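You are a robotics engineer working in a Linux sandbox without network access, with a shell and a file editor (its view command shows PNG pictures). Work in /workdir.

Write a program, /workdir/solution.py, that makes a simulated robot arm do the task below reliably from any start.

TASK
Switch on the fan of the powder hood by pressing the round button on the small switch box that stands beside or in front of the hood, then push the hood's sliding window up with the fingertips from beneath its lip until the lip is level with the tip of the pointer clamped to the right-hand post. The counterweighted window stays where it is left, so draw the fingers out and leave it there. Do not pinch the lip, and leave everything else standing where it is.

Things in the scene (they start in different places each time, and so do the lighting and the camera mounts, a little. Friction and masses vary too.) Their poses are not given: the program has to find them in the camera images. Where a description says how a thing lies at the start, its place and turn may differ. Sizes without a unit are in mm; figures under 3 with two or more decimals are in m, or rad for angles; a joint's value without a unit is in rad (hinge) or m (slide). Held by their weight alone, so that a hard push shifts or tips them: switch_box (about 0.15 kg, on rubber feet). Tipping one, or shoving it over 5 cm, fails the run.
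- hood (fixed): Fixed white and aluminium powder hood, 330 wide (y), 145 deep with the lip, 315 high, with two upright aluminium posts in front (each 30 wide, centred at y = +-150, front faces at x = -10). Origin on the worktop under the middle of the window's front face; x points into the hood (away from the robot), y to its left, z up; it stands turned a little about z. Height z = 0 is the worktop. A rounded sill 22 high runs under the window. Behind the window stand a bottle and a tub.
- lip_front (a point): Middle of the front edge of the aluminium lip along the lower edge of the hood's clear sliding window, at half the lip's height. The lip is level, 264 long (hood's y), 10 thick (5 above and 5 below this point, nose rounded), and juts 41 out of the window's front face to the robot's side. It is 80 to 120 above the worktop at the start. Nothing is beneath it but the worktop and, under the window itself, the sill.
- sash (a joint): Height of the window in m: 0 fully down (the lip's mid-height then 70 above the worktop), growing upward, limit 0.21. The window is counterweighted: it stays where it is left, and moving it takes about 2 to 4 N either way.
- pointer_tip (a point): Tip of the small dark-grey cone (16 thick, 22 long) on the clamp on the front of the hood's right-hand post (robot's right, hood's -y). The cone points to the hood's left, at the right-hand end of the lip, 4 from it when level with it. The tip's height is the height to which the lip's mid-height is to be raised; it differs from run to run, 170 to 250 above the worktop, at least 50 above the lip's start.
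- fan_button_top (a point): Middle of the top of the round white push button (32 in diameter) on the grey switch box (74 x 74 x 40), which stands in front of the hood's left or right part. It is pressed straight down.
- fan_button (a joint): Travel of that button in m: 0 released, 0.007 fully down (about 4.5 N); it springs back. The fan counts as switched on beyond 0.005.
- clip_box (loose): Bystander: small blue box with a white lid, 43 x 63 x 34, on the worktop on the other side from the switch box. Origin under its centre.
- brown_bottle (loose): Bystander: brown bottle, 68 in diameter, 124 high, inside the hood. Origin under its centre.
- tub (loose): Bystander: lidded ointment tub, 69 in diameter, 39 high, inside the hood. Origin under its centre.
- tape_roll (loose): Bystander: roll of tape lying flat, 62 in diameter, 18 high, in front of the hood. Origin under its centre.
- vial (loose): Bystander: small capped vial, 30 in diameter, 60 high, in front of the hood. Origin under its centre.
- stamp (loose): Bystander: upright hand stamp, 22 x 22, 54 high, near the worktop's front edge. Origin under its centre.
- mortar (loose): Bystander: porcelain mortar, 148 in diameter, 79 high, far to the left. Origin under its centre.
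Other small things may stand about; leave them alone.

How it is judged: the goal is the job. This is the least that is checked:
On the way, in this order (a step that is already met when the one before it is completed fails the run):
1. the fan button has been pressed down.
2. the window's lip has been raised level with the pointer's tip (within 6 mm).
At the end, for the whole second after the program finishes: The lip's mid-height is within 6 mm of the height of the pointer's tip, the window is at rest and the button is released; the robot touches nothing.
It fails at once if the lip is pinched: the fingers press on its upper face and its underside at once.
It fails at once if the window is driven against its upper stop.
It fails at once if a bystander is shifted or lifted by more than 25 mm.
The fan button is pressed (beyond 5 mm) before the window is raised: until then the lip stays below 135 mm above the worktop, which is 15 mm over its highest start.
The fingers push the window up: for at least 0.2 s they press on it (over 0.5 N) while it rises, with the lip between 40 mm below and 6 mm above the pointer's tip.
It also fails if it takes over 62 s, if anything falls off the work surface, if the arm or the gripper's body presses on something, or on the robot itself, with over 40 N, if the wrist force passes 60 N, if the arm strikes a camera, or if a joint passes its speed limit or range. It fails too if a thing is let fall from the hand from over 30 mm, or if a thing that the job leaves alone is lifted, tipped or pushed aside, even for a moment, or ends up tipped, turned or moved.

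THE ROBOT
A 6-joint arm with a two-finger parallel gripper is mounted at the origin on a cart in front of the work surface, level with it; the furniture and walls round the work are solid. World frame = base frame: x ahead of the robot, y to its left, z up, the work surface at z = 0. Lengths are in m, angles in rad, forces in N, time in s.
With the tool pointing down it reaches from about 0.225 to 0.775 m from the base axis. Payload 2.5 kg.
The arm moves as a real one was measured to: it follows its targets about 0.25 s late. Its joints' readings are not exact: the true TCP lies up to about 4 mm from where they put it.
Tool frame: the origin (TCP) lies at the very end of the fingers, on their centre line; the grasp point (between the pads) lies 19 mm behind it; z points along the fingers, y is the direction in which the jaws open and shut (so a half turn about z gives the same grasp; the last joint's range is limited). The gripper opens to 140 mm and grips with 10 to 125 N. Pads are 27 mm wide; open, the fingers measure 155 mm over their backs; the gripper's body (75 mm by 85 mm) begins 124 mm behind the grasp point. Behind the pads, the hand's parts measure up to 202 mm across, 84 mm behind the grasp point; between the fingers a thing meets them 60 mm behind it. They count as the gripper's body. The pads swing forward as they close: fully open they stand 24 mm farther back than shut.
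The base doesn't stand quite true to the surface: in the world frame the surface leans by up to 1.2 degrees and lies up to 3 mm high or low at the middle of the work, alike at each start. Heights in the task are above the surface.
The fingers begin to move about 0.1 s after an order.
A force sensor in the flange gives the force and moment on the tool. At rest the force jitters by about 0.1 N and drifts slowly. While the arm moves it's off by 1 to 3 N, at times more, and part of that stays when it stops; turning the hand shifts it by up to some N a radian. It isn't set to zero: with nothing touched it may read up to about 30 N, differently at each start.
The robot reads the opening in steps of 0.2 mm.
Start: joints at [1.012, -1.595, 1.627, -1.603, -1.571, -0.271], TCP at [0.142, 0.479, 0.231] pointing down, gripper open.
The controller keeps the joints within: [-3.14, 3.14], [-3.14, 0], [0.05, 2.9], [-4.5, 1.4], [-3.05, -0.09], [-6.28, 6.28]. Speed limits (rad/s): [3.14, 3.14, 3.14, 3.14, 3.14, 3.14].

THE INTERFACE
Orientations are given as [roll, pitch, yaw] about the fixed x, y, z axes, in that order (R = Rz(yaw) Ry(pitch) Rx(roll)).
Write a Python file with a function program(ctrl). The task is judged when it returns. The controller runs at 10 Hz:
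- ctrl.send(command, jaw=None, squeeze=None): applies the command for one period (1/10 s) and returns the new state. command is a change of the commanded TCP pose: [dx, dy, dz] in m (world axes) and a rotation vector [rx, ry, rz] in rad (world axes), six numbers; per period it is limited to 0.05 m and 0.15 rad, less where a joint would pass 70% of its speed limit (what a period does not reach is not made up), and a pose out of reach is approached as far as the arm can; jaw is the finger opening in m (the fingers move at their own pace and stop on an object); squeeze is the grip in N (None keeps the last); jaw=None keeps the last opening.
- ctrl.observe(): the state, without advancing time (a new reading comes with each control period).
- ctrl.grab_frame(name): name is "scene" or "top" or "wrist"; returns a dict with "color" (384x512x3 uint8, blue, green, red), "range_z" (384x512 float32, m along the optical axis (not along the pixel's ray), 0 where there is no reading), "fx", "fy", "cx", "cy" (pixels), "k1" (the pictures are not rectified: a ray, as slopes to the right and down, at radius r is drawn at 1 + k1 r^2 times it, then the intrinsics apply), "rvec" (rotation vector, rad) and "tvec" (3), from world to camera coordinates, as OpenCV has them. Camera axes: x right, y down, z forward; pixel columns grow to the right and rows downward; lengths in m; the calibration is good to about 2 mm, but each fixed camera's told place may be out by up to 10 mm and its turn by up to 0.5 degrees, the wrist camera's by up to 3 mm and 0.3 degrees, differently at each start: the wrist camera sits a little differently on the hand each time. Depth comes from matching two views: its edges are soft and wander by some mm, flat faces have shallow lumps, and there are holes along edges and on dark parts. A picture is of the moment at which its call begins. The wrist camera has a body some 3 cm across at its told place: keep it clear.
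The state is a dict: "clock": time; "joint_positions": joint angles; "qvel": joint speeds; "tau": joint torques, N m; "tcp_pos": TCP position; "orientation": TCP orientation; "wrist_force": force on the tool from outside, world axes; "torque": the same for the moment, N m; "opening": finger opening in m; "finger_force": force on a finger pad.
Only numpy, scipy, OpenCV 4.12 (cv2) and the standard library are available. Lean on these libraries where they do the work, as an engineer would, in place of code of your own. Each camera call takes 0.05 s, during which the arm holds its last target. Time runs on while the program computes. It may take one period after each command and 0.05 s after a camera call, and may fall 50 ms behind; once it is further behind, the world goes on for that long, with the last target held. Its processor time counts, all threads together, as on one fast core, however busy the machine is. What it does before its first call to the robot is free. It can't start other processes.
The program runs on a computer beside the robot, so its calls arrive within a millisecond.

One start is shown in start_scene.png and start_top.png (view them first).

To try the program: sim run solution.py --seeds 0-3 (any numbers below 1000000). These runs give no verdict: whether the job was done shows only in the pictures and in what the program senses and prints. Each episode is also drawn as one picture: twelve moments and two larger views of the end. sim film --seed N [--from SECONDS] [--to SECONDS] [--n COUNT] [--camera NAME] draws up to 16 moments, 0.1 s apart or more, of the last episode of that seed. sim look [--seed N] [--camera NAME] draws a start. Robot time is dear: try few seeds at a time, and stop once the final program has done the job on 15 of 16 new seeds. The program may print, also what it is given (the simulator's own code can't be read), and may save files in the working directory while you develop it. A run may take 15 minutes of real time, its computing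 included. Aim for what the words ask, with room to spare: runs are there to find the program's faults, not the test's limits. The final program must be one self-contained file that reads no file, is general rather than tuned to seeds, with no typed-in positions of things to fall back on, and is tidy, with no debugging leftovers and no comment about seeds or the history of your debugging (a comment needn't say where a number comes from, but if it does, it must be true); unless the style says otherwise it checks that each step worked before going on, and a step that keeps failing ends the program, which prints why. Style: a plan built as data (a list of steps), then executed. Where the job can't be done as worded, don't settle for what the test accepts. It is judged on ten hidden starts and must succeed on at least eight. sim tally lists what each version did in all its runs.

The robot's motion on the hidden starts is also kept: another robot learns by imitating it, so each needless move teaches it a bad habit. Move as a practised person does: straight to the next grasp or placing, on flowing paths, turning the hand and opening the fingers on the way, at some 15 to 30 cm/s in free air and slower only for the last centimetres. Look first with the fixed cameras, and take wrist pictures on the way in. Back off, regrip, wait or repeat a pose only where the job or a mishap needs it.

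View /workdir/start_scene.png

View /workdir/start_top.png

```bash
cd /workdir; ls -la; sim --help; sim run --help; sim look --help; sim film --help; python3 -c "import numpy,scipy,cv2;print(numpy.__version__,scipy.__version__,cv2.__version__)"; nproc
```

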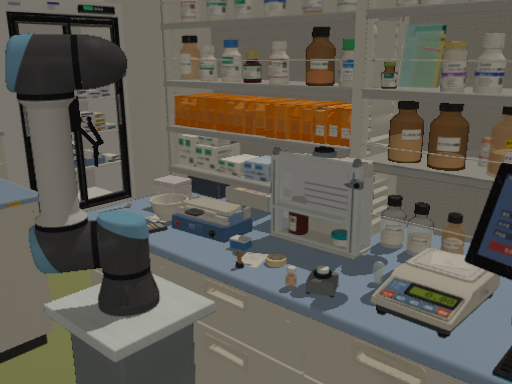

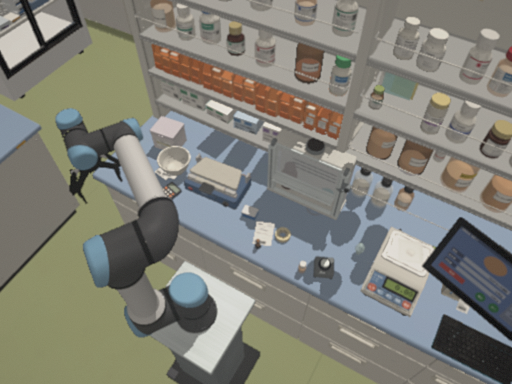

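```text
total 556
drwxr-xr-x  3 agent agent   4096 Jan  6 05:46 .
drwxr-xr-x 23 root  root    4096 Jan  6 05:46 ..
drwxr-xr-x  2 agent agent   4096 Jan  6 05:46 pics
-rw-r--r--  1 agent agent 250672 Jan  1  1970 start_scene.png
-rw-r--r--  1 agent agent 301454 Jan  1  1970 start_top.png
usage: sim [-h] {run,look,film,tally} ...

positional arguments:
  {run,look,film,tally}

options:
  -h, --help            show this help message and exit
usage: sim run [-h] [--seeds SEEDS] [--film] program

positional arguments:
  program

options:
  -h, --help     show this help message and exit
  --seeds SEEDS
  --film
usage: sim look [-h] [--seed SEED] [--camera CAMERA]

options:
  -h, --help       show this help message and exit
  --seed SEED
  --camera CAMERA
usage: sim film [-h] [--seed SEED] [--from START] [--to STOP] [--n N]
                [--camera CAMERA]

options:
  -h, --help       show this help message and exit
  --seed SEED
  --from START
  --to STOP
  --n N
  --camera CAMERA
2.3.5 1.16.1 4.12.0
4
```

```bash
cd /workdir; mkdir -p dev data; cat > dev/grab.py <<'E'
import numpy as np, pickle, time, os
def program(ctrl):
    s=ctrl.observe(); print(s)
    d={'state':s}
    for n in ['scene','top','wrist']:
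        d[n]=ctrl.grab_frame(n)
        print(n,{k:v for k,v in d[n].items() if k not in('color','range_z')})
    d['scene2']=ctrl.grab_frame('scene'); d['top2']=ctrl.grab_frame('top')
    i=len([f for f in os.listdir('/workdir/data') if f.startswith('g')])
    pickle.dump(d,open(f'/workdir/data/g{i}.pkl','wb'))
E
time sim run dev/grab.py --seeds 0-7; ls data pics
```

```text
seed 0: ran (1.55 s)
  peaks (forces smoothed over 0.04 s; joint_speed as a share of its limit): {'wrist_N': 0.02, 'joint_speed': 0.0}
  printed:
    {'clock': 0.0, 'joint_positions': array([ 1.011696, -1.5945  ,  1.627212, -1.6035  , -1.5708  , -0.27132 ]), 'qvel': array([ 0.00067695, -0.00039449, -0.00092496,  0.00011049, -0.00116325,
            0.00013843]), 'tau': array([-1.04452474e-01, -2.16351803e+01, -2.37465066e+01, -2.68954347e+00,
            1.25143772e-02,  7.08107975e-03]), 'tcp_pos': array([0.14191759, 0.47944106, 0.23119296]), 'orientation': array([3.14159135e+00, 9.00661524e-06, 1.28301600e+00]), 'wrist_force': array([  4.72959455,   8.91919397, -14.92873566]), 'torque': array([ 0.22515672, -0.28239008, -0.09686372]), 'finger_force': 0.0, 'opening': 0.139956}
    scene {'fx': 509.2466208700107, 'fy': 509.2466208700107, 'cx': 251.09001310229604, 'cy': 197.62967937668267, 'k1': 0.019898080297448932, 'rvec': array([ 1.73329897, -0.79041666,  0.55649761]), 'tvec': array([-0.31155095,  0.27437201,  1.30371364])}
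    top {'fx': 418.54829381057436, 'fy': 418.54829381057436, 'cx': 258.9510316980412, 'cy': 179.3487450108216, 'k1': -0.0880714531096104, 'rvec': array([ 2.2167271 , -1.30953335,  0.44810948]), 'tvec': array([-0.20862783,  0.48134304,  1.4963644 ])}
    wrist {'fx': 266.531777597819, 'fy': 266.531777597819, 'cx': 258.6309761810002, 'cy': 191.31391581398708, 'k1': 0.011976582982609483, 'rvec': array([-2.87025096,  0.4145461 ,  0.0506988 ]), 'tvec': array([0.00847697, 0.45353443, 0.58219755])}
seed 1: ran (1.55 s)
  peaks (forces smoothed over 0.04 s; joint_speed as a share of its limit): {'wrist_N': 0.02, 'joint_speed': 0.0}
  printed:
    {'clock': 0.0, 'joint_positions': array([ 1.011696, -1.5945  ,  1.6272  , -1.603512, -1.5708  , -0.271296]), 'qvel': array([ 1.15016062e-04,  1.63580050e-06, -8.05110172e-04,  4.14864842e-04,
            4.00429127e-04,  8.47458819e-04]), 'tau': array([-1.00569728e-01, -2.16586593e+01, -2.37376448e+01, -2.68688445e+00,
            3.22999829e-02,  1.65927437e-02]), 'tcp_pos': array([0.14192205, 0.47944818, 0.23120006]), 'orientation': array([ 3.14158491e+00, -1.41156018e-05,  1.28299200e+00]), 'wrist_force': array([ 1.28094868, -8.6249104 , -3.85286759]), 'torque': array([-0.092563  ,  0.03279567, -0.09665155]), 'finger_force': 0.0, 'opening': 0.139956}
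    scene {'fx': 509.2466208700107, 'fy': 509.2466208700107, 'cx': 251.09001310229604, 'cy': 197.62967937668267, 'k1': 0.019898080297448932, 'rvec': array([ 1.74753906, -0.76549251,  0.57826755]), 'tvec': array([-0.31878915,  0.27119874,  1.27761638])}
    top {'fx': 418.54829381057436, 'fy': 418.54829381057436, 'cx': 258.9510316980412, 'cy': 179.3487450108216, 'k1': -0.0880714531096104, 'rvec': array([ 2.21388891, -1.33095821,  0.42003063]), 'tvec': array([-0.18906079,  0.45140498,  1.50451045])}
    wrist {'fx': 266.531777597819, 'fy': 266.531777597819, 'cx': 258.6309761810002, 'cy': 191.31391581398708, 'k1': 0.011976582982609483, 'rvec': array([-2.87025096,  0.4145461 ,  0.0506988 ]), 'tvec': array([0.00847535, 0.45353352, 0.58220041])}
seed 2: ran (1.55 s)
  peaks (forces smoothed over 0.04 s; joint_speed as a share of its limit): {'wrist_N': 0.02, 'joint_speed': 0.0}
  printed:
    {'clock': 0.0, 'joint_positions': array([ 1.011708, -1.5945  ,  1.627212, -1.6035  , -1.570812, -0.271284]), 'qvel': array([ 1.36820054e-05, -5.05710558e-04,  4.05542743e-04,  7.41872374e-04,
            6.68720825e-06, -4.59078975e-04]), 'tau': array([-1.04388152e-01, -2.16744421e+01, -2.37472063e+01, -2.68990041e+00,
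            1.41390409e-02, -1.29784146e-02]), 'tcp_pos': array([0.14191534, 0.47944057, 0.23119296]), 'orientation': array([3.14157978e+00, 1.22221925e-05, 1.28299200e+00]), 'wrist_force': array([ -0.35514914,  -3.18633636, -12.84390026]), 'torque': array([ 0.1033276 ,  0.17868869, -0.0464744 ]), 'finger_force': 0.0, 'opening': 0.139956}
    scene {'fx': 509.2466208700107, 'fy': 509.2466208700107, 'cx': 251.09001310229604, 'cy': 197.62967937668267, 'k1': 0.019898080297448932, 'rvec': array([ 1.75359675, -0.76213111,  0.58125351]), 'tvec': array([-0.3166749 ,  0.26220952,  1.3078431 ])}
    top {'fx': 418.54829381057436, 'fy': 418.54829381057436, 'cx': 258.9510316980412, 'cy': 179.3487450108216, 'k1': -0.0880714531096104, 'rvec': array([ 2.20068383, -1.33708203,  0.42810819]), 'tvec': array([-0.1957303 ,  0.47594274,  1.5341516 ])}
    wrist {'fx': 266.531777597819, 'fy': 266.531777597819, 'cx': 258.6309761810002, 'cy': 191.31391581398708, 'k1': 0.011976582982609483, 'rvec': array([-2.87025096,  0.4145461 ,  0.0506988 ]), 'tvec': array([0.00847359, 0.45352991, 0.58220296])}
seed 3: ran (1.55 s)
  peaks (forces smoothed over 0.04 s; joint_speed as a share of its limit): {'wrist_N': 0.02, 'joint_speed': 0.0}
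  printed:
    {'clock': 0.0, 'joint_positions': array([ 1.011708, -1.5945  ,  1.6272  , -1.6035  , -1.570788, -0.271296]), 'qvel': array([-1.20140817e-04,  2.64398690e-04, -2.22732804e-05,  9.03628725e-04,
           -6.46221022e-04, -2.68252017e-04]), 'tau': array([-1.19373969e-01, -2.17009587e+01, -2.37512401e+01, -2.66981286e+00,
            2.25881777e-02, -2.64856573e-03]), 'tcp_pos': array([0.14191061, 0.47944858, 0.23119886]), 'orientation': array([-3.14158562e+00, -5.77027209e-06,  1.28300400e+00]), 'wrist_force': array([4.24699534, 0.07197173, 0.57054711]), 'torque': array([ 0.00114675, -0.05604827, -0.02719176]), 'finger_force': 0.0, 'opening': 0.139956}
    scene {'fx': 509.2466208700107, 'fy': 509.2466208700107, 'cx': 251.09001310229604, 'cy': 197.62967937668267, 'k1': 0.019898080297448932, 'rvec': array([ 1.76848873, -0.72805128,  0.59156207]), 'tvec': array([-0.30800864,  0.26351464,  1.29648305])}
    top {'fx': 418.54829381057436, 'fy': 418.54829381057436, 'cx': 258.9510316980412, 'cy': 179.3487450108216, 'k1': -0.0880714531096104, 'rvec': array([ 2.230772  , -1.30497198,  0.42865874]), 'tvec': array([-0.20933958,  0.46392764,  1.52679696])}
    wrist {'fx': 266.531777597819, 'fy': 266.531777597819, 'cx': 258.6309761810002, 'cy': 191.31391581398708, 'k1': 0.011976582982609483, 'rvec': array([-2.87025096,  0.4145461 ,  0.0506988 ]), 'tvec': array([0.00847602, 0.45353251, 0.58219896])}
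seed 4: ran (1.55 s)
  peaks (forces smoothed over 0.04 s; joint_speed as a share of its limit): {'wrist_N': 0.02, 'joint_speed': 0.0}
  printed:
    {'clock': 0.0, 'joint_positions': array([ 1.011708, -1.5945  ,  1.6272  , -1.603488, -1.5708  , -0.271296]), 'qvel': array([ 1.81789296e-04,  5.08137790e-05, -3.42334994e-04,  8.59657610e-05,
           -8.60746762e-04,  3.31724958e-04]), 'tau': array([-1.07510704e-01, -2.16883344e+01, -2.37513203e+01, -2.68280000e+00,
           -1.87354801e-03, -9.87886962e-03]), 'tcp_pos': array([0.14191192, 0.47944289, 0.23119766]), 'orientation': array([3.14159135e+00, 9.00658386e-06, 1.28300400e+00]), 'wrist_force': array([-10.67080258,  -0.97349029,  -3.18119483]), 'torque': array([ 0.00605805,  0.33470481, -0.11484356]), 'finger_force': 0.0, 'opening': 0.139956}
    scene {'fx': 509.2466208700107, 'fy': 509.2466208700107, 'cx': 251.09001310229604, 'cy': 197.62967937668267, 'k1': 0.019898080297448932, 'rvec': array([ 1.77251321, -0.77110672,  0.578682  ]), 'tvec': array([-0.31550687,  0.26186728,  1.29173062])}
    top {'fx': 418.54829381057436, 'fy': 418.54829381057436, 'cx': 258.9510316980412, 'cy': 179.3487450108216, 'k1': -0.0880714531096104, 'rvec': array([ 2.18499799, -1.36078567,  0.43728878]), 'tvec': array([-0.20597641,  0.47365306,  1.49030268])}
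    wrist {'fx': 266.531777597819, 'fy': 266.531777597819, 'cx': 258.6309761810002, 'cy': 191.31391581398708, 'k1': 0.011976582982609483, 'rvec': array([-2.87025096,  0.4145461 ,  0.0506988 ]), 'tvec': array([0.00847521, 0.45353464, 0.58220087])}
seed 5: ran (1.55 s)
  peaks (forces smoothed over 0.04 s; joint_speed as a share of its limit): {'wrist_N': 0.02, 'joint_speed': 0.0}
  printed:
    {'clock': 0.0, 'joint_positions': array([ 1.011708, -1.5945  ,  1.6272  , -1.603512, -1.570788, -0.271308]), 'qvel': array([ 0.00049141,  0.00071599, -0.00050737, -0.00027659, -0.00023525,
            0.00012565]), 'tau': array([-1.05739650e-01, -2.17211503e+01, -2.37692541e+01, -2.67454747e+00,
           -6.67913492e-03,  8.25495513e-03]), 'tcp_pos': array([0.1419128 , 0.47945208, 0.23120006]), 'orientation': array([-3.14158883e+00, -1.73314108e-05,  1.28301600e+00]), 'wrist_force': array([  1.96983212, -10.46485994,  -2.07193447]), 'torque': array([-0.6225105 , -0.20338702,  0.43016997]), 'finger_force': 0.0, 'opening': 0.139956}
    scene {'fx': 509.2466208700107, 'fy': 509.2466208700107, 'cx': 251.09001310229604, 'cy': 197.62967937668267, 'k1': 0.019898080297448932, 'rvec': array([ 1.73323015, -0.77371465,  0.57876846]), 'tvec': array([-0.3084597 ,  0.287077  ,  1.27320132])}
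    top {'fx': 418.54829381057436, 'fy': 418.54829381057436, 'cx': 258.9510316980412, 'cy': 179.3487450108216, 'k1': -0.0880714531096104, 'rvec': array([ 2.19418788, -1.34173627,  0.44430111]), 'tvec': array([-0.20118456,  0.47692927,  1.52673966])}
    wrist {'fx': 266.531777597819, 'fy': 266.531777597819, 'cx': 258.6309761810002, 'cy': 191.31391581398708, 'k1': 0.011976582982609483, 'rvec': array([-2.87025096,  0.4145461 ,  0.0506988 ]), 'tvec': array([0.00847465, 0.45353027, 0.58220107])}
seed 6: ran (1.55 s)
  peaks (forces smoothed over 0.04 s; joint_speed as a share of its limit): {'wrist_N': 0.02, 'joint_speed': 0.0}
  printed:
    {'clock': 0.0, 'joint_positions': array([ 1.011696, -1.5945  ,  1.6272  , -1.6035  , -1.570812, -0.271296]), 'qvel': array([-1.68687890e-04,  5.58989905e-04, -5.13374502e-05,  2.18045494e-05,
           -7.46021907e-04,  3.92348165e-04]), 'tau': array([-1.13078353e-01, -2.16902241e+01, -2.37483910e+01, -2.66602084e+00,
            3.12747035e-02,  7.92546322e-03]), 'tcp_pos': array([0.14192336, 0.4794425 , 0.23119886]), 'orientation': array([3.14157657e+00, 6.61254135e-07, 1.28299200e+00]), 'wrist_force': array([-4.58516399, 11.92351831,  1.31315967]), 'torque': array([0.31343857, 0.10498101, 0.10631243]), 'finger_force': 0.0, 'opening': 0.139956}
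    scene {'fx': 509.2466208700107, 'fy': 509.2466208700107, 'cx': 251.09001310229604, 'cy': 197.62967937668267, 'k1': 0.019898080297448932, 'rvec': array([ 1.74474343, -0.7782312 ,  0.56579523]), 'tvec': array([-0.30422132,  0.29752782,  1.27841122])}
    top {'fx': 418.54829381057436, 'fy': 418.54829381057436, 'cx': 258.9510316980412, 'cy': 179.3487450108216, 'k1': -0.0880714531096104, 'rvec': array([ 2.25573591, -1.27040908,  0.44378797]), 'tvec': array([-0.22798932,  0.43940455,  1.54156158])}
    wrist {'fx': 266.531777597819, 'fy': 266.531777597819, 'cx': 258.6309761810002, 'cy': 191.31391581398708, 'k1': 0.011976582982609483, 'rvec': array([-2.87025096,  0.4145461 ,  0.0506988 ]), 'tvec': array([0.0084756 , 0.45353331, 0.58219989])}
seed 7: ran (1.55 s)
  peaks (forces smoothed over 0.04 s; joint_speed as a share of its limit): {'wrist_N': 0.02, 'joint_speed': 0.0}
  printed:
    {'clock': 0.0, 'joint_positions': array([ 1.011696, -1.5945  ,  1.6272  , -1.603512, -1.5708  , -0.271308]), 'qvel': array([-5.34361259e-05, -1.10913580e-04, -6.82667378e-05,  5.21865748e-04,
            1.88108129e-04, -3.31284287e-04]), 'tau': array([-1.07975624e-01, -2.16700371e+01, -2.37629035e+01, -2.64894536e+00,
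            4.19582681e-04, -2.49810593e-02]), 'tcp_pos': array([0.14192205, 0.47944818, 0.23120006]), 'orientation': array([ 3.14158491e+00, -1.41155089e-05,  1.28300400e+00]), 'wrist_force': array([ 2.51660786, -8.36388354,  0.90579441]), 'torque': array([-0.1764555 , -0.05463739,  0.00883302]), 'finger_force': 0.0, 'opening': 0.139956}
    scene {'fx': 509.2466208700107, 'fy': 509.2466208700107, 'cx': 251.09001310229604, 'cy': 197.62967937668267, 'k1': 0.019898080297448932, 'rvec': array([ 1.72205155, -0.78537641,  0.58603946]), 'tvec': array([-0.32061294,  0.28408156,  1.29654974])}
    top {'fx': 418.54829381057436, 'fy': 418.54829381057436, 'cx': 258.9510316980412, 'cy': 179.3487450108216, 'k1': -0.0880714531096104, 'rvec': array([ 2.20365717, -1.34485337,  0.44084666]), 'tvec': array([-0.20531672,  0.46428372,  1.49420611])}
    wrist {'fx': 266.531777597819, 'fy': 266.531777597819, 'cx': 258.6309761810002, 'cy': 191.31391581398708, 'k1': 0.011976582982609483, 'rvec': array([-2.87025096,  0.4145461 ,  0.0506988 ]), 'tvec': array([0.00847411, 0.45353354, 0.5822027 ])}
8 run
data:
g0.pkl
g1.pkl
g2.pkl
g3.pkl
g4.pkl
g5.pkl
g6.pkl
g7.pkl

pics:

real	0m23.367s
user	0m0.022s
sys	0m0.015s
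```

```bash
cd /workdir; cat > dev/u.py <<'E'
import numpy as np, pickle, cv2
from scipy.spatial.transform import Rotation as Rot
def load(n): return pickle.load(open(f'/workdir/data/{n}.pkl','rb'))
def cloud(f):
    v,u=np.mgrid[:384,:512]
    x=(u-f['cx'])/f['fx']; y=(v-f['cy'])/f['fy']
    a,b=x.copy(),y.copy()
    for _ in range(6):
        k=1+f['k1']*(a*a+b*b); a=x/k; b=y/k
    z=f['range_z']; R=cv2.Rodrigues(f['rvec'])[0]
    P=(np.stack([a*z,b*z,z],-1)-f['tvec'])@R
    return P,z>0
def campos(f):
    R=cv2.Rodrigues(f['rvec'])[0]; return -R.T@f['tvec'],R
E
cat > dev/v1.py <<'E'
import sys; sys.path.insert(0,'dev')
from u import *
rows=[]
for i in range(8):
    d=load(f'g{i}')
    rows.append(np.hstack([cv2.resize(d['scene']['color'][130:320,200:410],None,fx=2.3,fy=2.3,interpolation=cv2.INTER_CUBIC)]))
cv2.imwrite('pics/a.png',np.vstack([np.hstack(rows[:4]),np.hstack(rows[4:])]))
rows=[]
for i in range(8):
    d=load(f'g{i}')
    rows.append(np.hstack([cv2.resize(d['top']['color'][120:300,210:390],None,fx=2.6,fy=2.6,interpolation=cv2.INTER_CUBIC)]))
cv2.imwrite('pics/b.png',np.vstack([np.hstack(rows[:4]),np.hstack(rows[4:])]))
d=load('g0')
for n in ['scene','top','wrist']: print(n,campos(d[n]))
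s=d['state']; Rt=Rot.from_euler('xyz',s['orientation']).as_matrix()
c,R=campos(d['wrist']); print(Rt.T@(c-s['tcp_pos']), Rt.T@R.T)
cv2.imwrite('pics/c.png',d['wrist']['color'])
E
python3 dev/v1.py
```

View /workdir/pics/a.png

View /workdir/pics/b.png

View /workdir/pics/c.png

```text
scene (array([-0.63386877, -1.00144667,  0.63466042]), array([[ 0.67340348, -0.73922724,  0.00841699],
       [-0.21016555, -0.20234244, -0.95649777],
       [ 0.70877232,  0.64233996, -0.2916182 ]]))
top (array([-0.34947146, -0.40227045,  1.48966785]), array([[ 0.46943897, -0.88296382, -0.00139221],
       [-0.7222186 , -0.38306868, -0.57589816],
       [ 0.50796393,  0.27135452, -0.81752026]]))
wrist (array([0.15613188, 0.55925754, 0.4556047 ]), array([[ 9.59134447e-01, -2.82950724e-01,  3.40472427e-05],
       [-2.74602967e-01, -9.30808544e-01,  2.41223267e-01],
       [-6.82226065e-02, -2.31374894e-01, -9.70469646e-01]]))
[ 0.08056334 -0.00902658 -0.22440357] [[ 9.35163271e-04 -9.70465825e-01 -2.41236830e-01]
 [ 9.99999562e-01  9.01201044e-04  2.51114421e-04]
 [-2.62950807e-05 -2.41236959e-01  9.70466243e-01]]
```

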